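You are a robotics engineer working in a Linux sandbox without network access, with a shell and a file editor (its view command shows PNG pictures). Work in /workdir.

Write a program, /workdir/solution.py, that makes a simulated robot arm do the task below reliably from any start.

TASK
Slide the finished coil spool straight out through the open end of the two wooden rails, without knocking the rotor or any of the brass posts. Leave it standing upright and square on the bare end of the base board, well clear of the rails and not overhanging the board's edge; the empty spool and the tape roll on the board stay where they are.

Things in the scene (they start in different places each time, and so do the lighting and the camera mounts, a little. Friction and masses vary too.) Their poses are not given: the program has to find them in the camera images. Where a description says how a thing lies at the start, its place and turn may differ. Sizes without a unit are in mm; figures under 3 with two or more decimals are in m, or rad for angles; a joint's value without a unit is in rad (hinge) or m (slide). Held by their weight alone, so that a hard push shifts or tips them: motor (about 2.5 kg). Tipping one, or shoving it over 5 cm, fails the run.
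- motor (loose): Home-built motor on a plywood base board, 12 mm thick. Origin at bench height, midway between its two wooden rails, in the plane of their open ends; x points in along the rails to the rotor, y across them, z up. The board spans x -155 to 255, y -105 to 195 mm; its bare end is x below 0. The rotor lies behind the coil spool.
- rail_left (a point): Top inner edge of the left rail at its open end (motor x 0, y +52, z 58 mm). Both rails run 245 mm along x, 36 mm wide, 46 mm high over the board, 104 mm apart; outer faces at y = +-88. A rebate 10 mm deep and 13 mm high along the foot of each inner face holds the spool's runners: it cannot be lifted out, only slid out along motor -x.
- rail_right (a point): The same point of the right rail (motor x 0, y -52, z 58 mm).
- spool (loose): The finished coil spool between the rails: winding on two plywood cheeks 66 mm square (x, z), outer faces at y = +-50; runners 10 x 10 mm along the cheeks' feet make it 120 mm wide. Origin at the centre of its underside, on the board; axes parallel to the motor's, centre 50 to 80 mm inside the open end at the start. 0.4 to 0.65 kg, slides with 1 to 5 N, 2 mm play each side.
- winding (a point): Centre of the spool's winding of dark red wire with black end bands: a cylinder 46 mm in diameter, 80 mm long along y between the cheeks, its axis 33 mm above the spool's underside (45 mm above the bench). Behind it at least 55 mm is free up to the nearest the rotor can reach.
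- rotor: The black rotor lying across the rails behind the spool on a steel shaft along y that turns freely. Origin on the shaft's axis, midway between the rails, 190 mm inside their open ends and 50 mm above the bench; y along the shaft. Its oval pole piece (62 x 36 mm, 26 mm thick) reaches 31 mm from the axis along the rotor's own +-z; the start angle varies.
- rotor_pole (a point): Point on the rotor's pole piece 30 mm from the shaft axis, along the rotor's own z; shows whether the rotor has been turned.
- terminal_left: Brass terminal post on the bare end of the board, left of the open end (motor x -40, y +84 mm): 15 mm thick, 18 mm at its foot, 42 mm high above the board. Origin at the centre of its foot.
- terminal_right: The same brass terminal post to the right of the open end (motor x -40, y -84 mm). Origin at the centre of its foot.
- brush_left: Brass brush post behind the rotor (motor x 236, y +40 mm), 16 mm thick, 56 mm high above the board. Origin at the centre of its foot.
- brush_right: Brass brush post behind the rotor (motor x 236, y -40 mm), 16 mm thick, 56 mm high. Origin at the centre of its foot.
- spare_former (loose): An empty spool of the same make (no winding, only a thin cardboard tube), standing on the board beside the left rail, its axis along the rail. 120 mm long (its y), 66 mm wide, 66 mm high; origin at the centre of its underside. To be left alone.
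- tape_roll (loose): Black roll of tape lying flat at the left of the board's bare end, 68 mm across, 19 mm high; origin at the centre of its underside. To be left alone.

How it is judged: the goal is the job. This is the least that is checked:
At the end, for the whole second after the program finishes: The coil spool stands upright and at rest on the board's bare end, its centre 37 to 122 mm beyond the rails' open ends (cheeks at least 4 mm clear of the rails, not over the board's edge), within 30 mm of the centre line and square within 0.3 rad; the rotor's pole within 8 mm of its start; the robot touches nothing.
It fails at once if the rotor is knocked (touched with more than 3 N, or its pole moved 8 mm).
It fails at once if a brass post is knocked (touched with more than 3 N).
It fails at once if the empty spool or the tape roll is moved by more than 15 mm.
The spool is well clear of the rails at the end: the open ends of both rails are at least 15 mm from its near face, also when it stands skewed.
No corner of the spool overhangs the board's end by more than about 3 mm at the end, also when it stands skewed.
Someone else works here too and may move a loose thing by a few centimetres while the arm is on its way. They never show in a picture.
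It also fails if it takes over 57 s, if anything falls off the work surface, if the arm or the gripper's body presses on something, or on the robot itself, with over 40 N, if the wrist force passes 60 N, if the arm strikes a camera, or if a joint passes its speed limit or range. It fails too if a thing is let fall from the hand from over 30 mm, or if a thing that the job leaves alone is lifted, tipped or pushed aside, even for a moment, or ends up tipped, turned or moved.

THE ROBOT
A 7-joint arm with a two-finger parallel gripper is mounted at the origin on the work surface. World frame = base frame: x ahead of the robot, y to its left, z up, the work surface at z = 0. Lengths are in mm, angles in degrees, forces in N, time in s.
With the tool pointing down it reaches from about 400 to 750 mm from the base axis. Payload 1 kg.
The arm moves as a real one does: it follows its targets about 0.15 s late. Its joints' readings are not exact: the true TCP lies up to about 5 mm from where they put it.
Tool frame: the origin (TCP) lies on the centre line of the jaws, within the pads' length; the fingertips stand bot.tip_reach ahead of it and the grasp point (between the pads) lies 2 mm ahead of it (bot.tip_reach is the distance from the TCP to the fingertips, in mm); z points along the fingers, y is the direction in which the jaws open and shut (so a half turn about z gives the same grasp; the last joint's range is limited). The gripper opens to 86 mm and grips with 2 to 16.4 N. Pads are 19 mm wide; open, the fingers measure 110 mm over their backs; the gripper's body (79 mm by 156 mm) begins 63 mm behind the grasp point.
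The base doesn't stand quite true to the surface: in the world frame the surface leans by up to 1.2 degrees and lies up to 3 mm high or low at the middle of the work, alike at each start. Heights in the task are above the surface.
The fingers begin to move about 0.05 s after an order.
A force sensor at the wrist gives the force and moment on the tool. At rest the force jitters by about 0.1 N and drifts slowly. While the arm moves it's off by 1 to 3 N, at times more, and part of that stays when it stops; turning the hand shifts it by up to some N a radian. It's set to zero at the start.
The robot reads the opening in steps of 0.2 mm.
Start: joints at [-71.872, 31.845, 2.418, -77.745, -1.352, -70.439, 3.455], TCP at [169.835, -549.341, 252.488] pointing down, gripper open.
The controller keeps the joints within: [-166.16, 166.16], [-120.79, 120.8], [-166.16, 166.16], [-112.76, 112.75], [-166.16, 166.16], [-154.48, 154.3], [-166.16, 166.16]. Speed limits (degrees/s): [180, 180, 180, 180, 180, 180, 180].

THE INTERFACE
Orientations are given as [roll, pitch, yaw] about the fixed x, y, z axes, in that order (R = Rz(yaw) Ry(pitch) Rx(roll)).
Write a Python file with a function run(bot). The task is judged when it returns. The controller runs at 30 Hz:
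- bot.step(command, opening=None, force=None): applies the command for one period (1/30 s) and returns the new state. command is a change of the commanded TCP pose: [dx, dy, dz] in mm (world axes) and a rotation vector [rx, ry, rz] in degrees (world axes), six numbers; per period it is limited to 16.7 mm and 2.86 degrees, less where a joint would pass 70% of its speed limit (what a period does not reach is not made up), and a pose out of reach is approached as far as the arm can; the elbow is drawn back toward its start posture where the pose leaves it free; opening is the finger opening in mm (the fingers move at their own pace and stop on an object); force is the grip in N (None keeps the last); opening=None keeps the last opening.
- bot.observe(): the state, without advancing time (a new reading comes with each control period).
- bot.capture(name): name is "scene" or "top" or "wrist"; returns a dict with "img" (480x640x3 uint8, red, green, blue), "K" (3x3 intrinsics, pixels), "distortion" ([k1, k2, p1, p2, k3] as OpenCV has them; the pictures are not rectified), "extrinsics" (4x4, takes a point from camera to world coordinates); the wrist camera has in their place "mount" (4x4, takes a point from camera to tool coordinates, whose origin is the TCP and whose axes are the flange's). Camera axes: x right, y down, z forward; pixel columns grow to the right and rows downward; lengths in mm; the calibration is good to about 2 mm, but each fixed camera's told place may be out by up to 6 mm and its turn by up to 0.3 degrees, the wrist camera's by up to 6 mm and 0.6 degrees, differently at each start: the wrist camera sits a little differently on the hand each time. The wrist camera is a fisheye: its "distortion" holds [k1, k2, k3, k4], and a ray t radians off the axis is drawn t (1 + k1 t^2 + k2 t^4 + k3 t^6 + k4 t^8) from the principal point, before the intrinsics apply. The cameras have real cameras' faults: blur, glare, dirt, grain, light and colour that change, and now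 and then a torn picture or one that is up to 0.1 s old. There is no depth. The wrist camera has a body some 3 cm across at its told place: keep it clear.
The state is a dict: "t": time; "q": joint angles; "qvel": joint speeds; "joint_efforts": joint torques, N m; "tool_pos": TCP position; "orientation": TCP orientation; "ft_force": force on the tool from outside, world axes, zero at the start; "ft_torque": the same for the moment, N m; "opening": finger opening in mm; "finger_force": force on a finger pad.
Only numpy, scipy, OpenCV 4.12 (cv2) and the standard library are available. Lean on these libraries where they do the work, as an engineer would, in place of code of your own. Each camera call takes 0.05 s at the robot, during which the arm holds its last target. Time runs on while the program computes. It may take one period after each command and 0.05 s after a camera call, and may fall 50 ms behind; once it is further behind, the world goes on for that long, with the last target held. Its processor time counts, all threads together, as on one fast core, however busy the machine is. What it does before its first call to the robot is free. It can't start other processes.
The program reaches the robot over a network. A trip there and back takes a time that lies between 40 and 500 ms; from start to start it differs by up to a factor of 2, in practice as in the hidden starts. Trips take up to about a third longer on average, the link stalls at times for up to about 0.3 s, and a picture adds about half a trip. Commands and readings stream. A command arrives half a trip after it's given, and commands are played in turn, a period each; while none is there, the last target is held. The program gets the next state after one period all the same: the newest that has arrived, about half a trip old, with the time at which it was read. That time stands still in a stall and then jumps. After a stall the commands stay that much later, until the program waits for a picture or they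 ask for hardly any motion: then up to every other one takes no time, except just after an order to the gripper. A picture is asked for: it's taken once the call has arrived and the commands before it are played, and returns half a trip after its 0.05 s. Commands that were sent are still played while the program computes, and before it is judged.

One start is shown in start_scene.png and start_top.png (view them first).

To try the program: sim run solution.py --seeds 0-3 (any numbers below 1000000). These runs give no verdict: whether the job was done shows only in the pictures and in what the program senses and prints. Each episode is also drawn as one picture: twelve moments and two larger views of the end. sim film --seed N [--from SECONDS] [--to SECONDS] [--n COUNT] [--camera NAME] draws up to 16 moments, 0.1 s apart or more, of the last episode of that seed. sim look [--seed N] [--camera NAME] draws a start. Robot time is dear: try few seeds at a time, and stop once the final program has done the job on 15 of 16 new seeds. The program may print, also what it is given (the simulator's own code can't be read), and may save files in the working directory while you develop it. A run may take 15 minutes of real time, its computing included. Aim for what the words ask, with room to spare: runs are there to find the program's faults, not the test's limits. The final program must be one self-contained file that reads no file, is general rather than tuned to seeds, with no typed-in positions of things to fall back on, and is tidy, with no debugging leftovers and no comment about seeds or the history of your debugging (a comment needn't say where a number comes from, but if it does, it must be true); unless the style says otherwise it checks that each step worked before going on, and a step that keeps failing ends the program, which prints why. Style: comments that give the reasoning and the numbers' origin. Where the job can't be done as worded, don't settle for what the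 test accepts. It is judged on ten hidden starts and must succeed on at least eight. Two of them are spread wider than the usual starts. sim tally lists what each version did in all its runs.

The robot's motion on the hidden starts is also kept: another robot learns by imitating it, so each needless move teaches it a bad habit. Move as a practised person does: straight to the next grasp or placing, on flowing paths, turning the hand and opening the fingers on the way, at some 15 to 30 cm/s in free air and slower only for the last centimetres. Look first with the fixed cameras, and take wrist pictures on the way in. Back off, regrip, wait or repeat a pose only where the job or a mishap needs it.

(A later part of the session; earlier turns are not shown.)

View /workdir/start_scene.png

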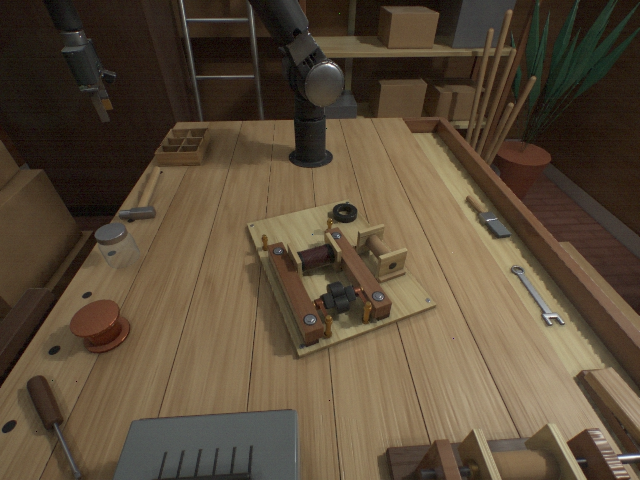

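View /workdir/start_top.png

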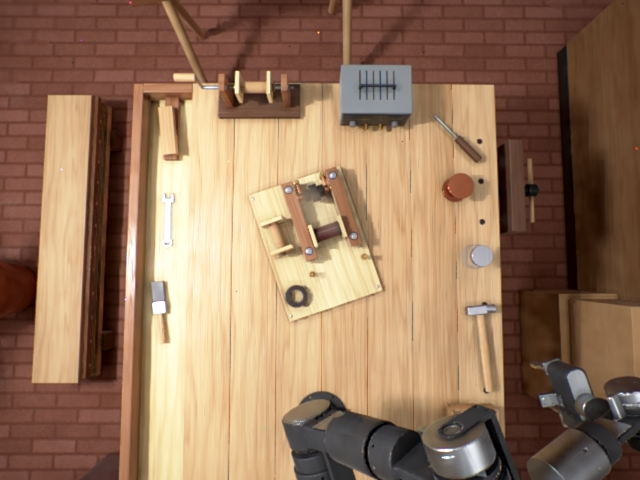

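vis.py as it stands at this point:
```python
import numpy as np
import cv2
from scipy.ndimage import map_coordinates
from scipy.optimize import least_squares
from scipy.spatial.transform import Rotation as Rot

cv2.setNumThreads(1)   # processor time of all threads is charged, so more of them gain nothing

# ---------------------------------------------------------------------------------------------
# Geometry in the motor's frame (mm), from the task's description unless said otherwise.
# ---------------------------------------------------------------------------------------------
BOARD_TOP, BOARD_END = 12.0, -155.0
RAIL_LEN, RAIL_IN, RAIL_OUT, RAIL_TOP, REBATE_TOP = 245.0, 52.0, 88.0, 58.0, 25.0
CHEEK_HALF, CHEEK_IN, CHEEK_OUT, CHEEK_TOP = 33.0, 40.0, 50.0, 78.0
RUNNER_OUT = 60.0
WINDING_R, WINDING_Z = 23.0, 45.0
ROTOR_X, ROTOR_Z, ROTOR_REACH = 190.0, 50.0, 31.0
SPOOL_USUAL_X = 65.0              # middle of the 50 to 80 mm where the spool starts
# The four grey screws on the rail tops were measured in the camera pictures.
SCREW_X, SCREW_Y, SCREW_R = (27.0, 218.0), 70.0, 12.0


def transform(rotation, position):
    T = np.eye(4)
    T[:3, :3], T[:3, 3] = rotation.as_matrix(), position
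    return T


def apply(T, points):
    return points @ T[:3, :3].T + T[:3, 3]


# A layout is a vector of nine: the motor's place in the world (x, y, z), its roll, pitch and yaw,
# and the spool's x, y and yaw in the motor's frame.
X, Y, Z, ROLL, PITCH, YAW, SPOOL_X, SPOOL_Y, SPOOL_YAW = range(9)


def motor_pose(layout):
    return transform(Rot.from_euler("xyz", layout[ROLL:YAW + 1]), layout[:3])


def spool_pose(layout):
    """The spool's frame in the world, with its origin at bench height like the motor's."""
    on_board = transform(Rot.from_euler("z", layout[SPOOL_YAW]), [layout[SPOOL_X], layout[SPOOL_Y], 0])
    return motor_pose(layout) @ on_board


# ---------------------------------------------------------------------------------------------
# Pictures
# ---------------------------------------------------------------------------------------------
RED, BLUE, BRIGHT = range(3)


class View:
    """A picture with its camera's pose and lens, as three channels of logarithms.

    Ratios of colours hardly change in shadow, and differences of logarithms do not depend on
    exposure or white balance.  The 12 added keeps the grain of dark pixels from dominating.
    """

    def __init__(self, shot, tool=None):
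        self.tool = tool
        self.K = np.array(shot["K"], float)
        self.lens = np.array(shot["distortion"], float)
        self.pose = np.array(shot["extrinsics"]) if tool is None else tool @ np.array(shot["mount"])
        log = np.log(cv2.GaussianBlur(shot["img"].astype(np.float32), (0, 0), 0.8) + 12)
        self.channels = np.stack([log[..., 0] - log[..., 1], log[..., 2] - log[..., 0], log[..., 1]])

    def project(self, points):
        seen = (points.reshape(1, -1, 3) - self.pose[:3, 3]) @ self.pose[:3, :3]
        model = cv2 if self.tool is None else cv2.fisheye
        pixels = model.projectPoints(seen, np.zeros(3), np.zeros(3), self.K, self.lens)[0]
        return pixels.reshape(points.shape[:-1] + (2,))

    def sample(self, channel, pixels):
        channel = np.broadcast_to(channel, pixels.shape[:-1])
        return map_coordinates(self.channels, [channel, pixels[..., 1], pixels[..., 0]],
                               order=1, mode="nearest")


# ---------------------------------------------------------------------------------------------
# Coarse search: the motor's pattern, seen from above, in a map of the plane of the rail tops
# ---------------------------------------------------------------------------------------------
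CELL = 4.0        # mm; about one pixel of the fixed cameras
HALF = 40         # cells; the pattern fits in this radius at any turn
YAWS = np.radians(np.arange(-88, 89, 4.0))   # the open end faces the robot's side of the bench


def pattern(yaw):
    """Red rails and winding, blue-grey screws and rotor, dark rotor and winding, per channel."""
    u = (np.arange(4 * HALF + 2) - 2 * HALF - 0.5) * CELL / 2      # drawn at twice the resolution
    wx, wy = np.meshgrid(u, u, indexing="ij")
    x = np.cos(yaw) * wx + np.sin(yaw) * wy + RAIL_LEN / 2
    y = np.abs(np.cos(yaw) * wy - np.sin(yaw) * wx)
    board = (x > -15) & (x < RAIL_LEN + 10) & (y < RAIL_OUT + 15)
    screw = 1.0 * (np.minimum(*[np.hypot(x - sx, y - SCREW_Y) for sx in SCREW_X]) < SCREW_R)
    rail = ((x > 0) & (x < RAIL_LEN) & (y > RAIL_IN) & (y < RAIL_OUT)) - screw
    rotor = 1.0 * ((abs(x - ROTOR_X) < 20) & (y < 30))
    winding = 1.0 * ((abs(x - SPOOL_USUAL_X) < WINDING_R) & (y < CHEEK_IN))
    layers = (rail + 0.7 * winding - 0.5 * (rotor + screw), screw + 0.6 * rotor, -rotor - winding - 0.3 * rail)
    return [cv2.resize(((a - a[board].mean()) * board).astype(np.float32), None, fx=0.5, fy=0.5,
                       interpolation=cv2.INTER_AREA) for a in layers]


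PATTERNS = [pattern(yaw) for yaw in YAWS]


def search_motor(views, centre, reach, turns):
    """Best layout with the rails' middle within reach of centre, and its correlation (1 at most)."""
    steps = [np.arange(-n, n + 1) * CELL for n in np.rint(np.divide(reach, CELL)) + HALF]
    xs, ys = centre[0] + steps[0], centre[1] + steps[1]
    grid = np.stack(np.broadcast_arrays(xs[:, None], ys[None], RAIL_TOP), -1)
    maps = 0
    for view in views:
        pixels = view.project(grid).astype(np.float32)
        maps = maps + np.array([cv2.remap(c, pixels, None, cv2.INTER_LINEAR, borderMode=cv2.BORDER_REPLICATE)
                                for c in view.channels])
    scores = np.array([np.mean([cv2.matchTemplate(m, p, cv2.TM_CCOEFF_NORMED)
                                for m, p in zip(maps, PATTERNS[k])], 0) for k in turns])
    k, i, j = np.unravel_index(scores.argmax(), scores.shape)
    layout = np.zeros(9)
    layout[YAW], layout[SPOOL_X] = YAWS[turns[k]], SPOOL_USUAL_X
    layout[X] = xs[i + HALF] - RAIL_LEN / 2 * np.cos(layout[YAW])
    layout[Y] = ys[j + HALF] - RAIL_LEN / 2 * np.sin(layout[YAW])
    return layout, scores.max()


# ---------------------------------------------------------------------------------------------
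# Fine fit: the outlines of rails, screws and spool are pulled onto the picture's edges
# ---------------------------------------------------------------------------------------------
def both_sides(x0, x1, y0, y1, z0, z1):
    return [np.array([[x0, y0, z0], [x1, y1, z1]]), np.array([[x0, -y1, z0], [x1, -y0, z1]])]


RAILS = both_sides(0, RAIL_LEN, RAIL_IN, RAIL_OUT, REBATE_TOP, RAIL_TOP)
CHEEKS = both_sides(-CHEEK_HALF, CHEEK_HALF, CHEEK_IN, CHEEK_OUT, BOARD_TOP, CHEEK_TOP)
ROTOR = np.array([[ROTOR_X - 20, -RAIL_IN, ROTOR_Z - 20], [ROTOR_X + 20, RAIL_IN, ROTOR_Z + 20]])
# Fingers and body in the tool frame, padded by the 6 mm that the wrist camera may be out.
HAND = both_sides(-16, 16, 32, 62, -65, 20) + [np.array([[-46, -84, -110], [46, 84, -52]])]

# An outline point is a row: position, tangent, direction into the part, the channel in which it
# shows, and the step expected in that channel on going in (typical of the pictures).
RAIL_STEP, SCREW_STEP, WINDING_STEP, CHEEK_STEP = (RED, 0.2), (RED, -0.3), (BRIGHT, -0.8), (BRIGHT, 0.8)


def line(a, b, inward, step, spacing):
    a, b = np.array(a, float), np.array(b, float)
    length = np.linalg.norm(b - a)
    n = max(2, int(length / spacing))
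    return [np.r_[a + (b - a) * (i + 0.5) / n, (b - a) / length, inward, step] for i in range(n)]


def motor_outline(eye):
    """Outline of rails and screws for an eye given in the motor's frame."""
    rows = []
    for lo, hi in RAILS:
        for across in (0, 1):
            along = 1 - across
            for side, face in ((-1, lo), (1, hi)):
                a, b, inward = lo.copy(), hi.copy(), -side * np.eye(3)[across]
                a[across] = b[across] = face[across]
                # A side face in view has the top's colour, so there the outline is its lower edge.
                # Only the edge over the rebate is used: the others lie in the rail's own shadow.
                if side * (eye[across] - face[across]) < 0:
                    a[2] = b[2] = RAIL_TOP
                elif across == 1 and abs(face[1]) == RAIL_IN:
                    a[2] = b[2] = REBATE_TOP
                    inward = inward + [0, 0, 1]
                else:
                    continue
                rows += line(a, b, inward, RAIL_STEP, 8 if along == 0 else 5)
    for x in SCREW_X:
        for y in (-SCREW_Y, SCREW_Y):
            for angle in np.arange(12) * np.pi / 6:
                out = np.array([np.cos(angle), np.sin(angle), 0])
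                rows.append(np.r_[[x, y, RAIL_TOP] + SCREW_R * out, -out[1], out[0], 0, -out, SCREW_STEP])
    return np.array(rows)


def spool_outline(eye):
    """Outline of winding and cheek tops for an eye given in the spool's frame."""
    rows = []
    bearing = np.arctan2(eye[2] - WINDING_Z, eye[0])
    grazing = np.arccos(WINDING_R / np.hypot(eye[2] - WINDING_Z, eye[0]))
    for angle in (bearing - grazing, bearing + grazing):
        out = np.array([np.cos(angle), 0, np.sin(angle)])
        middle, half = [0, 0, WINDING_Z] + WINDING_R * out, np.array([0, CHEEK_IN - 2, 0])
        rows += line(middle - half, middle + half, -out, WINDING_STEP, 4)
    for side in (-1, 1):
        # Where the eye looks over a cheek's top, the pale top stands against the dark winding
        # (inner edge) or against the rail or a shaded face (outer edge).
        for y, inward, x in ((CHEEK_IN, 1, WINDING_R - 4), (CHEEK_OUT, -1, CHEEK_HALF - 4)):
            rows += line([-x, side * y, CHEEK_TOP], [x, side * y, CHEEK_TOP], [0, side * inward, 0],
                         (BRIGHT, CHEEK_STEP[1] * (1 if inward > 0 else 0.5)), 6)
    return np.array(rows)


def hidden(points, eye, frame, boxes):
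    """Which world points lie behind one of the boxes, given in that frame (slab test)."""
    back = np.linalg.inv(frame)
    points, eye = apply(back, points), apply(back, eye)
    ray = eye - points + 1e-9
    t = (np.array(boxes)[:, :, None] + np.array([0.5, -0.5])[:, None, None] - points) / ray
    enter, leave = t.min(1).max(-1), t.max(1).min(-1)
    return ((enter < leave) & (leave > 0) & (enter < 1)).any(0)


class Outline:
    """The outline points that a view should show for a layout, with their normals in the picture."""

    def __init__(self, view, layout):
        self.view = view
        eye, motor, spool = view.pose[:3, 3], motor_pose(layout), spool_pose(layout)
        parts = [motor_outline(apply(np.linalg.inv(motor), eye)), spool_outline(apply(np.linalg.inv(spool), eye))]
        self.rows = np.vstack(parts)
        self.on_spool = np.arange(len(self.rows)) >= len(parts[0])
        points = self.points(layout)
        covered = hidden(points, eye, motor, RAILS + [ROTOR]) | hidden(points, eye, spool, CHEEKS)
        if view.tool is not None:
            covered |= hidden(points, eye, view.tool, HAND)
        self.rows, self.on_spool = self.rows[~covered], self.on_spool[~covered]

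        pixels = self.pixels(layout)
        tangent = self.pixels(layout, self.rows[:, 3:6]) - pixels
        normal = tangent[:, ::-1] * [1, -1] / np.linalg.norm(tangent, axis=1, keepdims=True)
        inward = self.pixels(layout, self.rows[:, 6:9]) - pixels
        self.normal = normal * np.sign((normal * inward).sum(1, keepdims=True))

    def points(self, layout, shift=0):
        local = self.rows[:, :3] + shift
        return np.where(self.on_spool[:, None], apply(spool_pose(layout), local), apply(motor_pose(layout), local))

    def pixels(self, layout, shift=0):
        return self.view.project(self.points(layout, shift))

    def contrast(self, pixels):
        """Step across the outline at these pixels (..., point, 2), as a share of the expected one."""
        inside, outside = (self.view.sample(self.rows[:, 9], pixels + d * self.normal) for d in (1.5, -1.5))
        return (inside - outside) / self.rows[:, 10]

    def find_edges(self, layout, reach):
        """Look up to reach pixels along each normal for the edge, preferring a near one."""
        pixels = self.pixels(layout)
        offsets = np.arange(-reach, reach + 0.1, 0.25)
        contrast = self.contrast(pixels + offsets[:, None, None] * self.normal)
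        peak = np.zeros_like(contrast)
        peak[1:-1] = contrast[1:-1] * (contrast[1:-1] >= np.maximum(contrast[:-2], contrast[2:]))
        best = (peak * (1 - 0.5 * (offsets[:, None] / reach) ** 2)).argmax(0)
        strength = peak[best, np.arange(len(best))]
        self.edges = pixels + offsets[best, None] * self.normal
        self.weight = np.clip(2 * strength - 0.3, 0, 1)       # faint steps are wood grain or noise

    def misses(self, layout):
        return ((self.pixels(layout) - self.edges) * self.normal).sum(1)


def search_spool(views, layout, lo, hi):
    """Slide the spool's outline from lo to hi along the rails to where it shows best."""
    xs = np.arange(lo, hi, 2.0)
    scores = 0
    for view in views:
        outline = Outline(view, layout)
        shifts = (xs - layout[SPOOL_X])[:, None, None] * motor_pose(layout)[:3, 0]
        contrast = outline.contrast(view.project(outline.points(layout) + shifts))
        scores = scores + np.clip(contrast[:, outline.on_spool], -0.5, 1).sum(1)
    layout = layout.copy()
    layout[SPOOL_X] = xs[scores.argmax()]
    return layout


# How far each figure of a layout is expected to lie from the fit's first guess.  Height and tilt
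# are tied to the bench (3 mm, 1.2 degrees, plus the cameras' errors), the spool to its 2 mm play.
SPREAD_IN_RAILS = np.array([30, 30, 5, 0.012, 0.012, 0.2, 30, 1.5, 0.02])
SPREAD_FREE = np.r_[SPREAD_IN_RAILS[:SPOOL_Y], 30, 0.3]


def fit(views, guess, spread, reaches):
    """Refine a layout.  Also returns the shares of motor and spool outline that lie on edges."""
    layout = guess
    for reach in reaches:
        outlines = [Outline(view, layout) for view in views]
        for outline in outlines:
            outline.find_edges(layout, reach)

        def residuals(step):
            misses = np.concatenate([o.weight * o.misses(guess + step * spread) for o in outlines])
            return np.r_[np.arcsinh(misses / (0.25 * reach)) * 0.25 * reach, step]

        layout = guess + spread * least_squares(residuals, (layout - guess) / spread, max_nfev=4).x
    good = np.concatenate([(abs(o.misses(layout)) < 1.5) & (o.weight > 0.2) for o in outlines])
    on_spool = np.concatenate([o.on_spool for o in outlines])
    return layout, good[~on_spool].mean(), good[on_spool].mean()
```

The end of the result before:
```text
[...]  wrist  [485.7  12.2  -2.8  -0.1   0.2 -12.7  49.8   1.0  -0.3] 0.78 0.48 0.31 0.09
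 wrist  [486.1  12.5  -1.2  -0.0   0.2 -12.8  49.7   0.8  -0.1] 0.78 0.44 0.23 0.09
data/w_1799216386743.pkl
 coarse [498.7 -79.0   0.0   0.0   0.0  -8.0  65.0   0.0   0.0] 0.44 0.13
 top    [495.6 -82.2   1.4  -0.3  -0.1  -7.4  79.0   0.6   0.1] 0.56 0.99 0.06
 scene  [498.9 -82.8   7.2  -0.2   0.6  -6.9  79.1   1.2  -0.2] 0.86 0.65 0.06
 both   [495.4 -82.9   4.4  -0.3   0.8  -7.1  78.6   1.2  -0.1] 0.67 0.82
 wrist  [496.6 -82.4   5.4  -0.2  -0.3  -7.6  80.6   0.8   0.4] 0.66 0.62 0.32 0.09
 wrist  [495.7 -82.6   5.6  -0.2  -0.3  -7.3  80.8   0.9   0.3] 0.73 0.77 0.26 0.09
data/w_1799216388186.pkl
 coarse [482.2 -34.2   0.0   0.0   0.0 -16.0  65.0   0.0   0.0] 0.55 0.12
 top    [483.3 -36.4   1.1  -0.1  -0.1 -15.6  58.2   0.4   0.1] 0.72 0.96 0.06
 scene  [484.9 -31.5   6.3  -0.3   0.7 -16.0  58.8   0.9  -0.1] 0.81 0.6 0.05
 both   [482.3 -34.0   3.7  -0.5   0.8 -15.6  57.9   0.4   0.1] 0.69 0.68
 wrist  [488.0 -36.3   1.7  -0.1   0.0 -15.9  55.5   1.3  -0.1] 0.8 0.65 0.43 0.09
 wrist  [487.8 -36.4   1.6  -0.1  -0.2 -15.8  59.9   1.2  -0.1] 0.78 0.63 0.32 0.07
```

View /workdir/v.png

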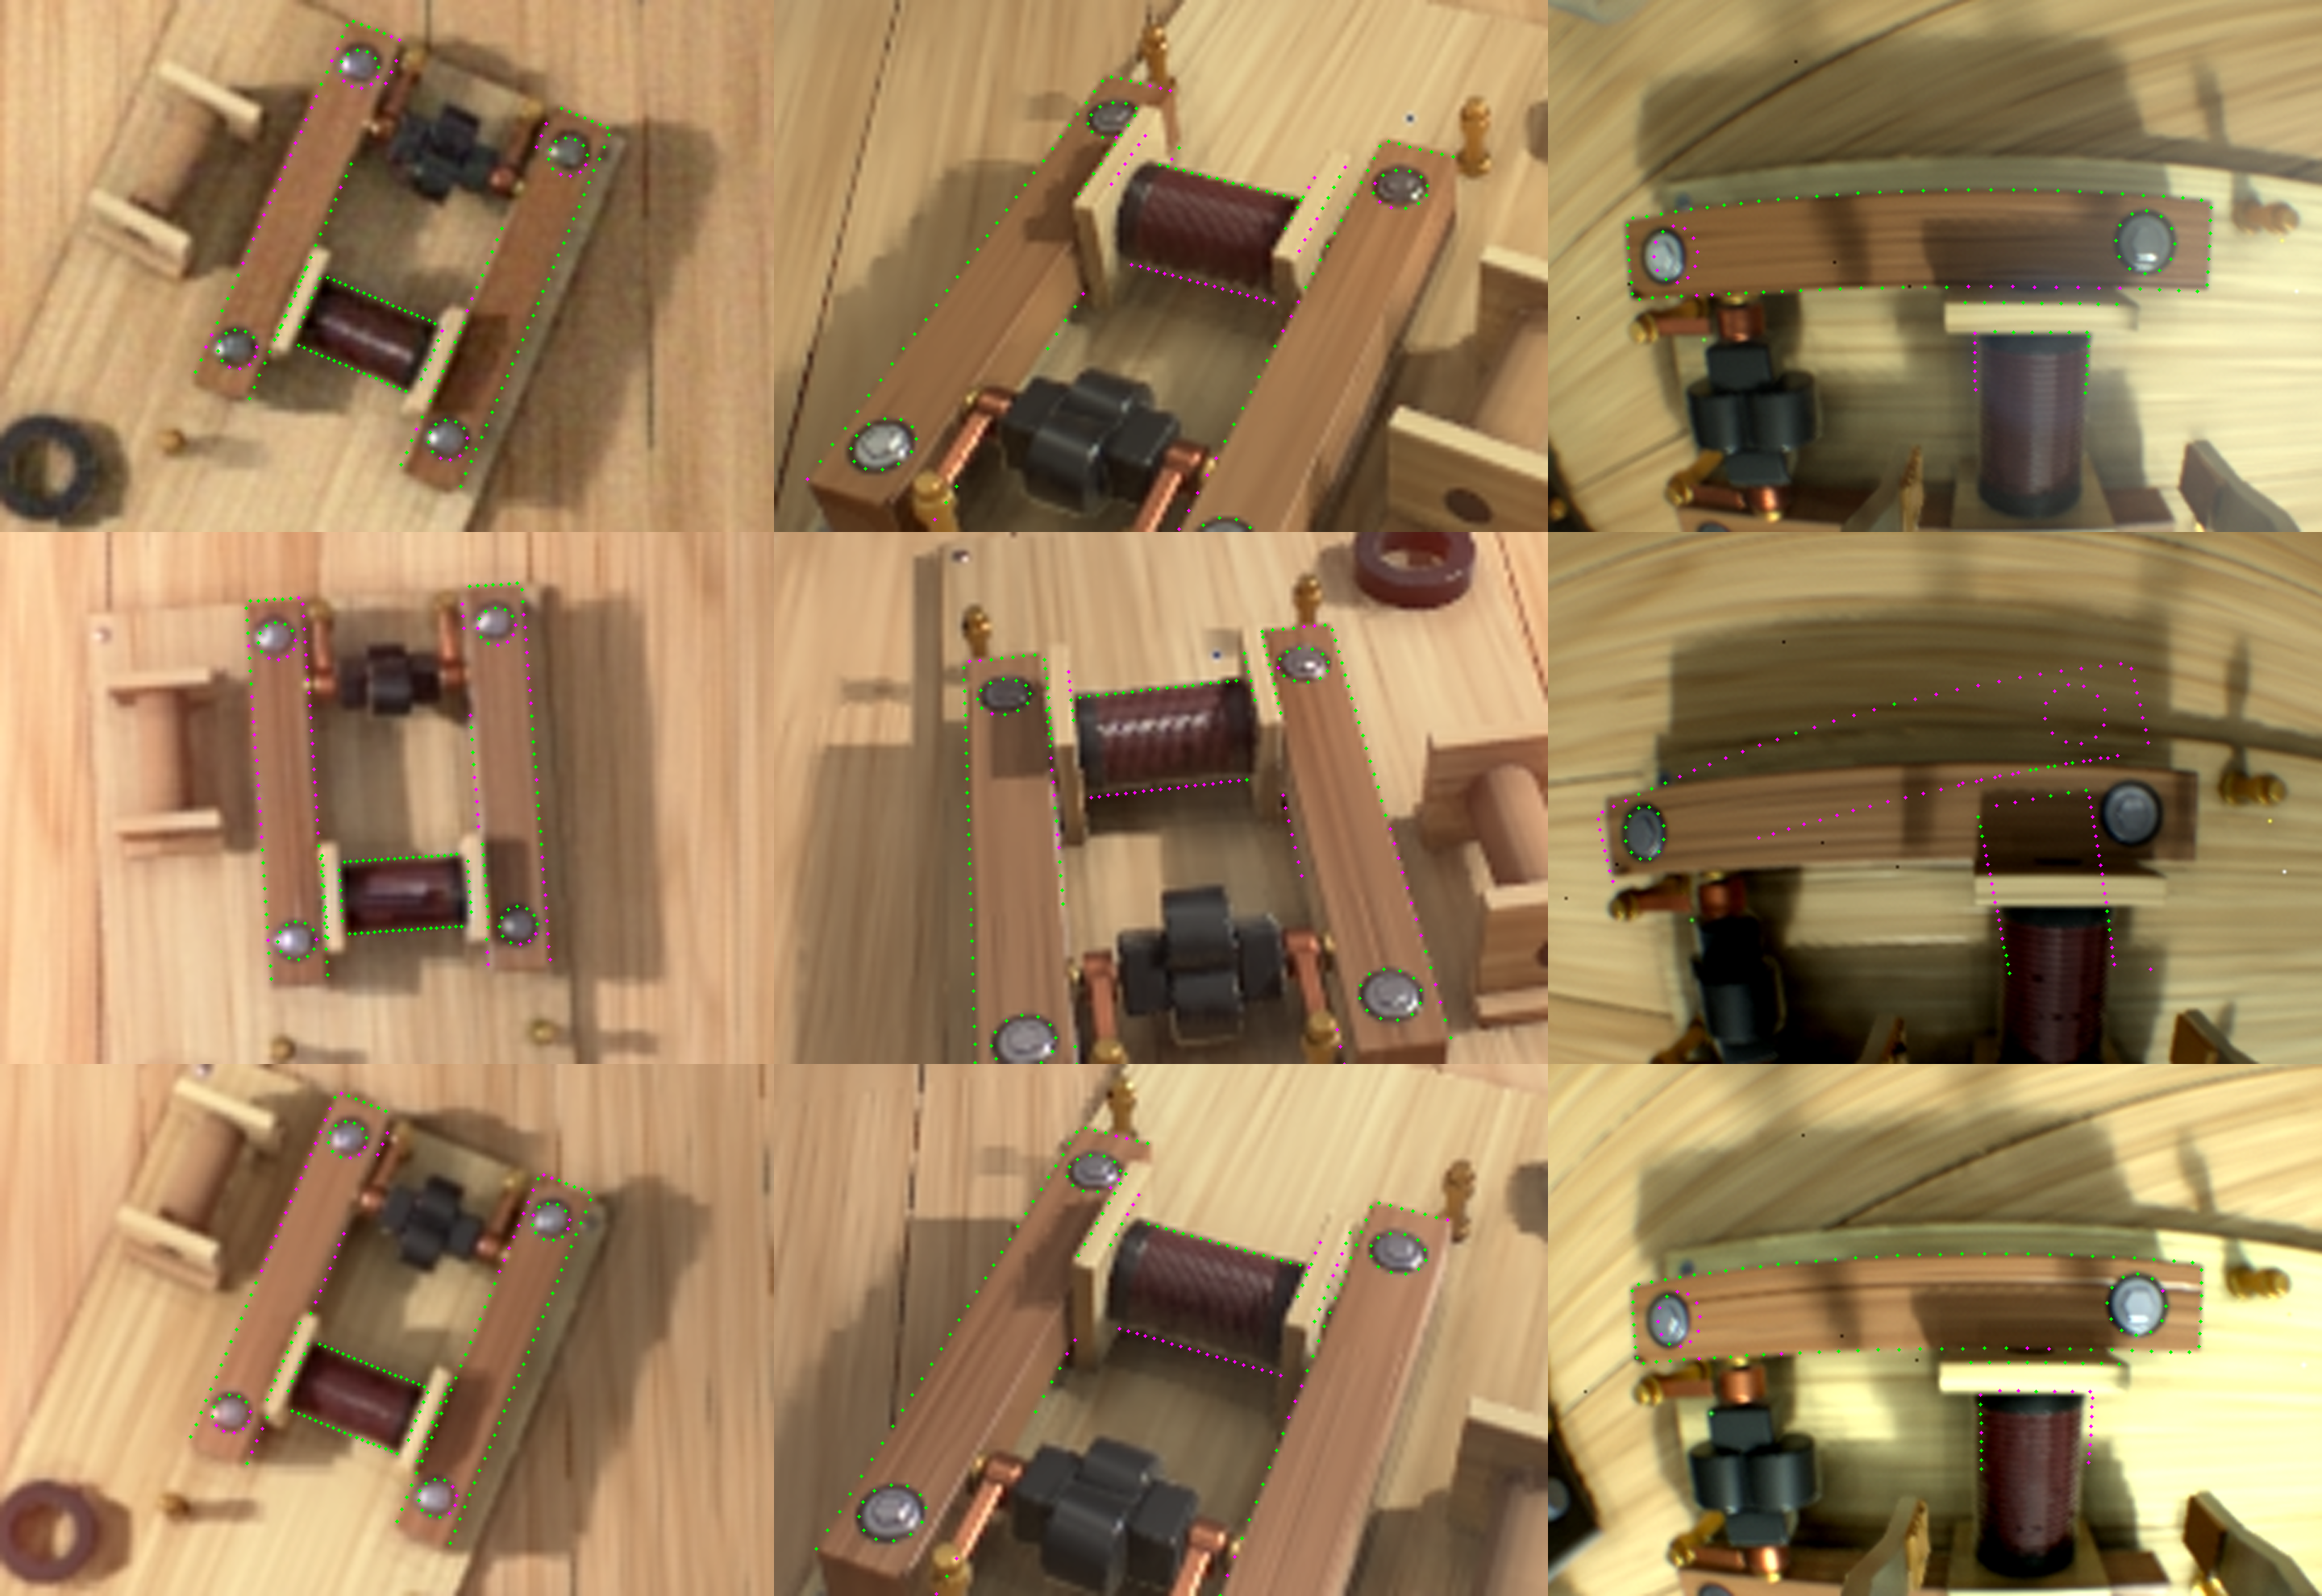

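```bash
cd /workdir; python - <<'E'
import re
s=open('vis.py').read()
s=s.replace("""HAND = both_sides(-16, 16, 32, 62, -65, 20) + [np.array([[-46, -84, -110], [46, 84, -52]])]""",
"""HAND = both_sides(-13, 13, 34, 60, -65, 18) + [np.array([[-16, -90, -110], [16, 90, -58]])]""")
s=s.replace("""        maps = maps + np.array([cv2.remap(c, pixels, None, cv2.INTER_LINEAR, borderMode=cv2.BORDER_REPLICATE)
                                for c in view.channels])
""","""        flat = np.array([cv2.remap(c, pixels, None, cv2.INTER_LINEAR, borderMode=cv2.BORDER_REPLICATE)
                         for c in view.channels])
        if view.tool is not None:     # the black hand would pass for a rotor, so it is painted out
            hand = hidden(grid.reshape(-1, 3), view.pose[:3, 3], view.tool, HAND).reshape(grid.shape[:2])
            flat[:, hand] = np.median(flat[:, ~hand], axis=1, keepdims=True)
        maps = maps + flat
""")
s=s.replace("(27.0, 218.0)","(25.0, 222.0)")
open('vis.py','w').write(s)
E
cat > cal.py <<'E'
import vis
from vis import *
import pickle,glob
np.set_printoptions(suppress=True,precision=2,linewidth=160)
R=[]
for f in sorted(glob.glob('data/w_*')):
    d=pickle.load(open(f,'rb'))
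    vs=[View(d['top']),View(d['scene'])]
    l0,sc=search_motor(vs,(620,0),(200,320),np.arange(len(YAWS)))
    l=search_spool(vs,l0,20,120); l0,a,b=fit(vs,l,SPREAD_IN_RAILS,(5,3,2))
    for v in [View(*w) for w in d['w']]:
        l,a,b=fit([v],l0,SPREAD_IN_RAILS*[1,1,1,3,3,1,1,1,1],(10,6,4,2,2))
        o=Outline(v,l); o.find_edges(l,4); m=o.misses(l)
        J=np.stack([((o.pixels(l,e)-o.pixels(l))*o.normal).sum(1) for e in (np.array([1.,0,0]),np.array([0,1.,0]))]+[((o.pixels(l,-o.rows[:,6:9])-o.pixels(l))*o.normal).sum(1)],1)
        r=[]
        for x in SCREW_X:
          for y in (-70,70):
            k=(o.rows[:,10]==-0.3)&(np.hypot(o.rows[:,0]-x,o.rows[:,1]-y)<15)&(o.weight>.3)
            r+=list(np.linalg.lstsq(J[k],-m[k],rcond=None)[0]) if k.sum()>7 else [np.nan]*3
        k=(o.rows[:,10]==-0.8)&(o.weight>.3); r+=[np.linalg.lstsq(J[k][:,[0,2]],-m[k],rcond=None)[0][1]]
        for x in (0,245):
            k=(abs(o.rows[:,0]-x)<.1)&(o.weight>.3); r+=[np.median(-m[k]/J[k,0])]
        R.append(r); print(np.array(r),np.degrees(l[3:6]))
print(np.nanmedian(R,0))
E
OMP_NUM_THREADS=1 python cal.py;OMP_NUM_THREADS=1 python t.py
```

```text
[ 0.72 -0.11 -0.44  1.43  0.42 -1.    0.83  0.2  -0.56  0.28  2.31 -0.92 -1.48 -0.17 -0.93] [  0.12   1.38 -23.8 ]
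[ 0.15 -0.45 -0.18   nan   nan   nan  1.04  0.44 -0.35  0.62  4.79 -0.72 -1.37 -0.26 -0.91] [ -0.45   1.5  -24.01]
[ 1.52  0.84 -0.72  1.99  1.94 -1.26  1.53  0.95 -0.85  0.39  0.99 -0.09 -2.19 -0.69 -1.31] [0.38 0.32 4.42]
[ 0.45  0.23 -0.16   nan   nan   nan  2.43  0.87 -0.48  0.24  1.71 -0.25  0.36 -0.26 -0.6 ] [0.09 1.03 4.44]
[ 1.2   0.72 -0.7   1.03  0.95 -0.26  0.79 -0.14 -0.65  0.55  2.34 -1.15 -2.59 -0.35 -0.7 ] [  0.01   0.69 -23.66]
[    0.85     0.35    -0.8       nan      nan      nan     1.31    -0.09    -0.41     0.24     2.72    -1.92 37592.02    -0.26     0.  ] [ -0.2    1.44 -24.06]
[ 1.1   2.42 -0.68  2.17  2.05 -1.41  1.3   0.73 -0.62  0.38  1.11  0.   -2.19 -0.17 -0.88] [  0.     1.27 -12.63]
[ 0.83  1.45 -0.81   nan   nan   nan  1.67  0.98 -0.33  0.24  1.12 -1.26 -1.7    nan -0.8 ] [ -0.65   1.81 -12.73]
[ 0.86  0.92 -0.42  1.44  1.28 -0.74 -0.39  0.03 -0.87 -0.51  1.41 -0.72 -1.74 -0.73 -1.37] [ 0.09  0.12 -7.31]
[ 0.67  0.51 -0.61   nan   nan   nan  1.81  0.52 -0.22   nan   nan   nan -1.78 -0.32 -0.4 ] [-0.28  1.32 -7.26]
[ 0.74  1.17 -0.06  1.67  1.59 -0.64  0.65  0.59 -0.15 -0.03  2.07 -0.59 -2.43 -0.68 -1.39] [  0.56   0.89 -15.58]
[ 0.29  0.47  0.07   nan   nan   nan  1.41  0.79 -0.08   nan   nan   nan  0.83   nan -1.31] [  0.43   0.99 -15.68]
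[ 0.79  0.62 -0.53  1.55  1.44 -0.87  1.31  0.55 -0.45  0.26  1.89 -0.72 -1.72 -0.29 -0.9 ]
data/w_1799216374408.pkl
 coarse [500.1 -66.2   0.0   0.0   0.0 -24.0  65.0   0.0   0.0] 0.52 0.17
 top    [499.2 -68.8  -0.8  -0.2   0.1 -23.3  68.2   0.6   0.0] 0.73 1.0 0.08
 scene  [492.0 -66.1   0.9  -0.4  -0.1 -23.5  67.6  -0.5  -0.2] 0.83 0.55 0.07
 both   [497.4 -66.9   5.2  -0.2  -0.5 -23.2  68.6   0.0  -0.1] 0.75 0.75
 wrist  [500.4 -64.3   2.4   0.2   0.7 -23.9  67.6   0.8   0.1] 0.87 0.69 0.37 0.11
 wrist  [500.7 -65.3   3.0  -0.0   0.8 -24.1  67.0   0.4   0.4] 0.83 0.68 0.39 0.11
data/w_1799216374473.pkl
 coarse [481.8 -60.5   0.0   0.0   0.0   4.0  65.0   0.0   0.0] 0.44 0.17
 top    [483.1 -65.7  -1.3  -0.1   0.0   4.5  52.9   0.6  -0.0] 0.55 0.99 0.07
 scene  [483.7 -61.7   0.4  -0.2  -0.1   4.9  53.1   0.6   0.0] 0.76 0.69 0.07
 both   [483.0 -62.2  -0.0  -0.2  -0.0   5.0  53.0   0.1  -0.1] 0.6 0.76
 wrist  [486.5 -62.3   3.3   0.3   0.1   4.4  49.5   1.0  -0.6] 0.8 0.69 0.35 0.11
 wrist  [486.0 -63.0   4.8   0.2   0.6   4.4  51.5   0.6  -0.0] 0.76 0.44 0.33 0.11
data/w_1799216375552.pkl
 coarse [560.1  25.8   0.0   0.0   0.0 -24.0  65.0   0.0   0.0] 0.54 0.17
 top    [560.7  25.9  -1.5  -0.0   0.1 -23.7  68.3   0.5  -0.1] 0.67 1.0 0.08
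 scene  [561.3  25.6   4.4  -0.6  -0.1 -24.0  68.5   1.0  -0.1] 0.86 0.54 0.07
 both   [560.2  25.8   3.4  -0.6  -0.0 -24.0  68.4   0.3  -0.1] 0.72 0.75
 wrist  [568.8  23.1  -3.0   0.2   0.2 -23.7  69.8   0.4   0.0] 0.84 0.63 0.45 0.1
 wrist  [567.5  20.3  -1.2  -0.2   1.0 -24.0  63.3   0.4  -0.2] 0.8 0.56 0.43 0.11
data/w_1799216376916.pkl
 coarse [484.2  17.5   0.0   0.0   0.0 -12.0  65.0   0.0   0.0] 0.52 0.16
 top    [486.5  18.0  -0.8  -0.0   0.2 -12.8  50.8   0.6  -0.2] 0.81 0.97 0.07
 scene  [486.5  15.4   2.0  -0.5  -0.0 -12.1  50.9   0.5  -0.2] 0.81 0.71 0.07
 both   [485.7  16.2   1.6  -0.3   0.1 -12.3  50.8   0.9  -0.2] 0.8 0.83
 wrist  [486.7  12.3  -1.2   0.1   0.5 -12.7  49.3   1.3  -0.8] 0.79 0.66 0.34 0.11
 wrist  [486.9  12.2   0.7  -0.1   1.0 -12.8  48.3   0.8  -0.5] 0.81 0.61 0.34 0.11
data/w_1799216386743.pkl
 coarse [494.7 -79.0   0.0   0.0   0.0  -8.0  65.0   0.0   0.0] 0.44 0.17
 top    [494.5 -82.8   1.7  -0.2  -0.1  -6.7  79.9   0.5  -0.0] 0.54 0.97 0.08
 scene  [495.9 -83.2   3.5  -0.4  -0.3  -6.8  80.0   1.0  -0.2] 0.86 0.65 0.07
 both   [494.6 -83.4   2.5  -0.6  -0.2  -6.9  79.9   1.0  -0.1] 0.68 0.82
 wrist  [497.2 -82.4   6.8   0.1   0.1  -7.3  79.6   0.7   0.4] 0.81 0.65 0.37 0.11
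 wrist  [496.7 -82.4   8.5   0.1   0.7  -7.3  76.4   0.7   0.8] 0.76 0.64 0.35 0.11
data/w_1799216388186.pkl
 coarse [482.2 -34.2   0.0   0.0   0.0 -16.0  65.0   0.0   0.0] 0.55 0.16
 top    [483.0 -36.4  -0.6  -0.1   0.2 -15.5  58.5   0.4   0.1] 0.75 0.97 0.07
 scene  [482.6 -31.8   2.8  -0.4  -0.2 -15.9  58.7   0.8  -0.1] 0.8 0.6 0.07
 both   [482.1 -34.0   2.4  -0.5  -0.2 -15.5  58.6   0.3   0.1] 0.7 0.65
 wrist  [488.5 -36.1   3.8   0.4   0.4 -15.6  55.0   1.2  -0.0] 0.81 0.64 0.47 0.1
 wrist  [488.9 -36.4   4.7   0.2   0.7 -15.6  54.2   0.9   0.2] 0.79 0.58 0.43 0.1
/workdir/cal.py:22: RuntimeWarning: divide by zero encountered in divide
  k=(abs(o.rows[:,0]-x)<.1)&(o.weight>.3); r+=[np.median(-m[k]/J[k,0])]
/workdir/cal.py:22: RuntimeWarning: invalid value encountered in divide
  k=(abs(o.rows[:,0]-x)<.1)&(o.weight>.3); r+=[np.median(-m[k]/J[k,0])]
```

```bash
cd /workdir; cat > kin.py <<'E'
import pickle,glob,numpy as np
from scipy.optimize import least_squares
Q=[];P=[]
for f in sorted(glob.glob('data/w_*')):
    for q,s in pickle.load(open(f,'rb'))['log']: Q.append(np.radians(s['q']));P.append(s['tool_pos'])
Q=np.array(Q);P=np.array(P)
k=abs(Q[:,2])<0.05; Q=Q[k];P=P[k]
def fk(p,q2,q4,q6):
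    a,b,c,d,e,h=p; t=q2-q4; u=t-q6
    return np.array([a*np.sin(q2)+b*np.cos(q2)+c*np.sin(t)+d*np.cos(t)+e*np.sin(u), h+a*np.cos(q2)-b*np.sin(q2)+c*np.cos(t)-d*np.sin(t)+e*np.cos(u)])
r=least_squares(lambda p:(fk(p,Q[:,1],Q[:,3],Q[:,5])-[np.hypot(P[:,0],P[:,1]),P[:,2]]).ravel(),[400,0,400,0,300,300]); print(r.x,r.fun.std())
for z in (45,125,200,250):
  for rr in (340,360,380,400,420,450,500,700):
    s=least_squares(lambda q:fk(r.x,q[0],q[1],q[0]-q[1]-np.pi)-[rr,z],[.6,-1.5]); print((z,rr),np.degrees(s.x).round(),end=' ')
  print()
E
python kin.py
```

```text
[456.57826755   8.54327979 351.88008565  15.13453537 247.6086356
 249.6971018 ] 1.2586393207129343
(45, 340) [  32. -131.] (45, 360) [  33. -127.] (45, 380) [  34. -124.] (45, 400) [  35. -121.] (45, 420) [  36. -117.] (45, 450) [  38. -112.] (45, 500) [  41. -103.] (45, 700) [ 60. -59.] 
(125, 340) [  20. -127.] (125, 360) [  21. -124.] (125, 380) [  23. -121.] (125, 400) [  25. -118.] (125, 420) [  26. -115.] (125, 450) [  29. -110.] (125, 500) [  33. -101.] (125, 700) [ 54. -56.] 
(200, 340) [  10. -122.] (200, 360) [  13. -119.] (200, 380) [  15. -116.] (200, 400) [  17. -113.] (200, 420) [  19. -110.] (200, 450) [  22. -105.] (200, 500) [ 27. -96.] (200, 700) [ 51. -51.] 
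(250, 340) [   6. -118.] (250, 360) [   8. -115.] (250, 380) [  10. -112.] (250, 400) [  13. -109.] (250, 420) [  15. -106.] (250, 450) [  18. -101.] (250, 500) [ 24. -92.] (250, 700) [ 49. -46.]
```

```bash
cd /workdir; cat > kin.py <<'E'
import pickle,glob,numpy as np
from scipy.optimize import least_squares
from scipy.spatial.transform import Rotation as Rot
np.set_printoptions(suppress=True,precision=2,linewidth=160)
Q=[];P=[];O=[]
for f in sorted(glob.glob('data/w_*')):
    for q,s in pickle.load(open(f,'rb'))['log']: Q.append(np.radians(s['q']));P.append(s['tool_pos']);O.append(s['orientation'])
Q=np.array(Q);P=np.array(P);O=Rot.from_euler('xyz',O,degrees=True)
import itertools
def chain(Q,sg):
    R=Rot.identity(len(Q)); Rs=[]
    for i,a in enumerate('zyzyzyz'):
        R=R*Rot.from_euler(a,sg[i]*Q[:,i:i+1]); Rs.append(R)
    return Rs
res=[]
for s3,s5,s7 in itertools.product((1,-1),repeat=3):
    sg=[1,1,s3,-1,s5,-1,s7]; E=chain(Q,sg)[-1].inv()*O; res.append((np.degrees((E*E.mean().inv()).magnitude().std()),sg,E.mean().as_euler('xyz',degrees=True)))
res.sort(key=lambda r:r[0]); print(res[:3]); sg=res[0][1]
Rs=[r.as_matrix() for r in chain(Q,sg)]
names=['h','x1','y1','up','x2','x3','fore','x4','x5','y5','tool','x6','x7','y7']
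cols=[np.tile([0,0,1.],(len(Q),1)),Rs[0][:,:,0],Rs[0][:,:,1],Rs[1][:,:,2],Rs[1][:,:,0],Rs[2][:,:,0],Rs[3][:,:,2],Rs[3][:,:,0],Rs[4][:,:,0],Rs[4][:,:,1],Rs[5][:,:,2],Rs[5][:,:,0],Rs[6][:,:,0],Rs[6][:,:,1]]
A=np.stack(cols,-1).reshape(-1,len(cols))
for keep in (range(14),[0,3,5,6,7,10,11],[0,3,5,6,7,10],[0,3,6,10]):
    keep=list(keep); x=np.linalg.lstsq(A[:,keep],P.ravel(),rcond=None)[0]; print({names[k]:round(float(v),1) for k,v in zip(keep,x)},(A[:,keep]@x-P.ravel()).std())
E
python kin.py
```

```text
[(np.float64(1.1830919222139905e-14), [1, 1, 1, -1, 1, -1, 1], array([   0.,    0., -180.])), (np.float64(0.5159224860858861), [1, 1, 1, -1, -1, -1, 1], array([ -0.91,   1.05, 179.23])), (np.float64(1.039468834183055), [1, 1, -1, -1, 1, -1, 1], array([  0.95,  -0.46, 178.17]))]
{'h': 276.4, 'x1': -3.0, 'y1': 77.7, 'up': 453.9, 'x2': 1.0, 'x3': 0.9, 'fore': 347.8, 'x4': -2.6, 'x5': 5.6, 'y5': -101.7, 'tool': 289.1, 'x6': -5.9, 'x7': -0.1, 'y7': -0.1} 0.3462711779546009
{'h': 1673.9, 'up': 591.5, 'x3': -51.0, 'fore': 348.9, 'x4': 2.8, 'tool': 1829.3, 'x6': 32.9} 8.476225916412147
{'h': 1685.4, 'up': 575.4, 'x3': -77.2, 'fore': 346.7, 'x4': 3.2, 'tool': 1842.7} 8.453759115487768
{'h': 1652.6, 'up': 529.1, 'fore': 303.0, 'tool': 1749.9} 8.652758813592989
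```

```bash
cd /workdir; cat > probe2.py <<'E'
import numpy as np,pickle
from scipy.spatial.transform import Rotation as Rot
np.set_printoptions(suppress=True,precision=1,linewidth=160)
def run(bot):
    cur=[np.array([169.835,-549.341,252.488]),Rot.from_euler('xyz',[180,0,-72.8],degrees=True)]; log=[]
    def go(g,tilt,yaw,T,op=None):
        R1=Rot.from_euler('y',tilt,degrees=True)*Rot.from_euler('xyz',[180,0,yaw],degrees=True)
        p0,R0=cur; n=int(T*30); rv=(R1*R0.inv()).as_rotvec(); g=np.array(g,float)
        for i in range(1,n+11):
            u=min(i/n,1); u=u*u*(3-2*u); q=p0+(g-p0)*u; R=Rot.from_rotvec(rv*u)*R0
            s=bot.step(np.r_[q-cur[0],(R*cur[1].inv()).as_rotvec(degrees=True)],op); cur[:]=[q,R]; log.append((q,s))
        print(g,tilt,s['tool_pos'],s['orientation'],s['q'],s['ft_force'])
    go([520,-200,250],0,-90,2.2)
    go([600,0,200],-15,-60,1.5)
    go([520,0,160],20,-110,1.5,40)
    print([s['opening'] for q,s in log[-55:]][:25])
    go([360,0,150],15,-90,1.3)
    go([480,0,150],0,-90,1.)
    go([380,0,150],0,-90,1.5)
    pickle.dump({'log':log},open('data/k_1.pkl','wb'))
E
sim run probe2.py --seeds 2; sed -i "s#glob.glob('data/w_\*')#glob.glob('data/[wk]_*')#" kin.py; python - <<'E'
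s=open('kin.py').read()
s=s[:s.index("names=")]+'''
names=[];cols=[]
for i,R in enumerate([np.tile(np.eye(3),(len(Q),1,1))]+Rs):
    for a in range(3):
        names.append('xyz'[a]+str(i)); cols.append(R[:,:,a])
A=np.stack(cols,-1).reshape(-1,len(cols))
for keep in ('z0 x0 y0 x1 y1 x2 z2 x3 y3 x4 z4 x5 y5 x6 z6 x7 y7','z0 y1 z2 y3 z4 y5 z6 x6 x3 x4'):
    keep=[names.index(k) for k in keep.split()]; x=np.linalg.lstsq(A[:,keep],P.ravel(),rcond=None)[0]; print({names[k]:round(float(v),1) for k,v in zip(keep,x)},(A[:,keep]@x-P.ravel()).std())
'''
open('kin.py','w').write(s)
E
python kin.py
```

```text
seed 2: ran (12.37 s)
  peaks (forces smoothed over 0.04 s; joint_speed as a share of its limit): {'wrist_N': 0.9, 'joint_speed': 0.28}
  printed:
    [ 520. -200.  250.] 0 [ 518.1 -200.7  250.8] [-179.9   -0.   -90.1] [-20.7  29.4   3.1 -82.2  -1.6 -68.4  72.7] [-0.2 -0.6 -0.4]
    [600.   0. 200.] -15 [600.2   2.3 200.3] [-166.9   -7.4  -60.6] [ -1.   28.8   5.6 -94.3  -5.2 -42.1  66.7] [0.4 0.6 0.4]
    [520.   0. 160.] 20 [520.4  -0.8 159.5] [ 161.3   -6.8 -108.8] [  3.3  44.2  -1.9 -75.    1.7 -80.7 111. ] [-0.5 -1.  -0.1]
    [85.51100000000001, 85.51100000000001, 85.51100000000001, 85.51100000000001, 85.51100000000001, 85.27799999999999, 81.55, 76.89, 72.92899999999999, 67.33699999999999, 59.881, 53.823, 47.998, 44.736, 41.94, 41.008, 40.542, 40.309, 40.076, 40.076, 40.076, 40.076, 40.076, 40.076, 40.076]
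    [360.   0. 150.] 15 [361.8  -0.3 150.5] [165.1  -0.  -90.1] [   6.    26.5   -3.8 -109.9    2.7  -58.7   90.7] [-0.1 -0.1 -0.6]
    [480.   0. 150.] 0 [478.8  -0.2 149.8] [179.8  -0.  -90. ] [   5.5   29.5   -3.7 -102.2    2.4  -48.5   90.7] [-0.4 -0.4  0. ]
    [380.   0. 150.] 0 [382.6   1.1 152.9] [-179.4    0.2  -89.9] [  23.8   27.1  -26.7 -112.5   17.5  -43.7   76.9] [-0.2 -0.7  0.1]
seed 2 drawn, picture: /workdir/pics/film_9_2.png
1 run
[(np.float64(1.1596511104071583e-14), [1, 1, 1, -1, 1, -1, 1], array([  0.,   0., 180.])), (np.float64(3.470287463033402), [1, 1, 1, -1, -1, -1, 1], array([ -0.85,   0.56, 179.59])), (np.float64(5.075466010607676), [1, 1, -1, -1, 1, -1, 1], array([  1.04,  -0.18, 179.19]))]
{'z0': 282.2, 'x0': -0.0, 'y0': 0.0, 'x1': 0.0, 'y1': 94.3, 'x2': 0.0, 'z2': 453.1, 'x3': -0.0, 'y3': -72.5, 'x4': 0.0, 'z4': 351.9, 'x5': -0.0, 'y5': -45.9, 'x6': 0.0, 'z6': 295.2, 'x7': -0.0, 'y7': -0.0} 2.4007675625784753e-13
{'z0': 282.2, 'y1': 94.3, 'z2': 453.1, 'y3': -72.5, 'z4': 351.9, 'y5': -45.9, 'z6': 295.2, 'x6': -0.0, 'x3': 0.0, 'x4': 0.0} 3.673461553080331e-13
```

```bash
cd /workdir; python - <<'E'
import pickle,numpy as np
np.set_printoptions(suppress=True,precision=1,linewidth=160)
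L=pickle.load(open('data/k_1.pkl','rb'))['log']
for q,s in L[-55::2]: print(q,s['tool_pos'],s['orientation'],s['q'])
print()
for q,s in L[-115:-92:2]: print(q,s['tool_pos'],s['orientation'],s['q'])
E
```

```text
[479.9   0.  150. ] [479.1  -0.2 149.9] [179.9  -0.  -90. ] [   5.5   29.5   -3.7 -102.2    2.4  -48.5   90.7]
[478.7   0.  150. ] [479.5  -0.1 149.9] [179.9   0.  -90. ] [   5.5   29.5   -3.7 -102.1    2.4  -48.5   90.7]
[476.6   0.  150. ] [479.7  -0.2 150. ] [180.   0. -90.] [   5.5   29.5   -3.7 -102.1    2.4  -48.4   90.7]
[473.5   0.  150. ] [479.8  -0.1 150. ] [180.   0. -90.] [   5.5   29.5   -3.7 -102.1    2.4  -48.4   90.7]
[469.6   0.  150. ] [479.9  -0.1 150. ] [-180.    0.  -90.] [   5.5   29.5   -3.7 -102.1    2.4  -48.4   90.7]
[465.   0. 150.] [480.5  -0.1 149.9] [-179.9    0.   -90. ] [   5.5   29.5   -3.7 -102.1    2.4  -48.3   90.7]
[459.8   0.  150. ] [480.   -0.2 149.3] [-179.8   -0.   -90. ] [   5.5   29.5   -3.7 -102.3    2.4  -48.1   90.7]
[454.1   0.  150. ] [475.2  -0.3 147.6] [179.8  -0.  -90. ] [   5.5   29.4   -3.7 -103.     2.4  -47.9   90.7]
[448.   0. 150.] [474.6  -0.2 147.4] [179.8  -0.  -90. ] [   5.5   29.3   -3.7 -103.     2.4  -47.9   90.7]
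[441.6   0.  150. ] [467.    0.1 148.5] [179.9  -0.  -90. ] [   5.9   28.6   -4.  -104.3    2.6  -47.3   90.5]
[435.   0. 150.] [461.1  -0.2 149.3] [179.9  -0.  -90. ] [   6.1   28.    -4.3 -105.2    2.7  -47.    90.4]
[428.3   0.  150. ] [458.9  -0.2 149.7] [180.  -0. -90.] [   6.3   27.7   -4.5 -105.6    2.8  -46.8   90.4]
[421.7   0.  150. ] [456.1  -0.  149.8] [-179.9   -0.   -90. ] [   6.4   27.5   -4.6 -106.1    2.9  -46.5   90.3]
[415.2   0.  150. ] [450.5   0.1 149.8] [-180.   -0.  -90.] [   6.7   27.    -4.9 -106.9    3.1  -46.2   90.2]
[408.9   0.  150. ] [444.5   0.  150. ] [-180.   -0.  -90.] [   7.1   26.6   -5.3 -107.8    3.3  -45.8   90. ]
[403.   0. 150.] [438.1   0.  150.2] [-180.   -0.  -90.] [   7.5   26.1   -5.9 -108.7    3.6  -45.4   89.7]
[397.5   0.  150. ] [432.4   0.  150.2] [-180.    0.  -90.] [   8.1   25.7   -6.5 -109.5    4.   -45.    89.4]
[392.6   0.  150. ] [425.    0.  150.4] [-180.    0.  -90.] [   9.1   25.3   -7.7 -110.4    4.7  -44.6   88.7]
[388.4   0.  150. ] [418.5   0.1 150.4] [-180.    0.  -90.] [  10.3   25.1   -9.3 -111.1    5.7  -44.2   87.9]
[384.9   0.  150. ] [412.1   0.2 150.4] [-180.    0.  -90.] [  11.9   25.1  -11.3 -111.5    6.9  -44.    86.7]
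[382.2   0.  150. ] [406.2   0.5 151.3] [-179.9    0.1  -90. ] [  13.8   25.1  -13.6 -111.9    8.4  -43.8   85.3]
[380.6   0.  150. ] [401.3   0.7 153.2] [-179.6    0.2  -90. ] [  15.8   25.1  -16.2 -112.1   10.1  -43.7   83.7]
[380.   0. 150.] [396.4   0.8 153.5] [-179.5    0.2  -90. ] [  17.8   25.4  -18.7 -112.2   11.8  -43.7   82.2]
[380.   0. 150.] [391.7   1.  153.4] [-179.5    0.2  -89.9] [  19.6   25.8  -21.1 -112.3   13.4  -43.7   80.7]
[380.   0. 150.] [388.3   1.1 153.3] [-179.5    0.2  -89.9] [  21.2   26.2  -23.2 -112.4   14.9  -43.7   79.3]
[380.   0. 150.] [385.5   1.1 153.3] [-179.4    0.2  -89.9] [  22.4   26.6  -24.8 -112.4   16.1  -43.7   78.2]
[380.   0. 150.] [383.9   1.2 153.2] [-179.4    0.2  -89.9] [  23.3   26.9  -25.9 -112.5   16.9  -43.7   77.5]
[380.   0. 150.] [382.6   1.1 152.9] [-179.4    0.2  -89.9] [  23.8   27.1  -26.7 -112.5   17.5  -43.7   76.9]

[381.6   0.  151.4] [428.9  -0.6 154.4] [163.2  -2.6 -97.9] [  3.6  33.1  -1.3 -96.8   1.3 -67.1 100. ]
[373.6   0.  150.9] [418.6  -0.4 154. ] [163.4  -2.2 -96.7] [  3.8  32.   -1.4 -99.    1.4 -65.8  98.7]
[367.2   0.  150.5] [405.9  -0.4 153.4] [163.8  -1.7 -95.2] [   4.    30.6   -1.5 -101.6    1.5  -64.1   97.1]
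[362.7   0.  150.2] [396.7  -0.4 153. ] [164.1  -1.3 -94.1] [   4.1   29.6   -1.7 -103.5    1.5  -62.9   95.9]
[360.3   0.  150. ] [387.2  -0.4 152.6] [164.3  -1.  -93. ] [   4.3   28.6   -1.9 -105.4    1.7  -61.7   94.7]
[360.   0. 150.] [378.   -0.5 152.1] [164.6  -0.6 -91.9] [   4.7   27.7   -2.2 -107.1    1.9  -60.6   93.4]
[360.   0. 150.] [371.5  -0.4 151.8] [164.8  -0.4 -91.1] [   5.    27.1   -2.7 -108.3    2.1  -59.9   92.4]
[360.   0. 150.] [366.6  -0.4 151.4] [165.   -0.2 -90.6] [   5.4   26.7   -3.1 -109.1    2.3  -59.3   91.6]
[360.   0. 150.] [363.5  -0.4 151. ] [165.   -0.1 -90.3] [   5.7   26.5   -3.5 -109.6    2.5  -58.9   91.1]
[360.   0. 150.] [362.1  -0.3 150.6] [165.1  -0.  -90.2] [   5.9   26.5   -3.8 -109.8    2.7  -58.7   90.8]
[360.4   0.  150. ] [361.5  -0.2 150.4] [165.1  -0.  -90.1] [   6.    26.5   -3.9 -109.9    2.7  -58.6   90.7]
[363.4   0.  150. ] [361.   -0.1 150.2] [165.  -0. -90.] [   6.1   26.5   -4.  -110.     2.8  -58.6   90.6]
```

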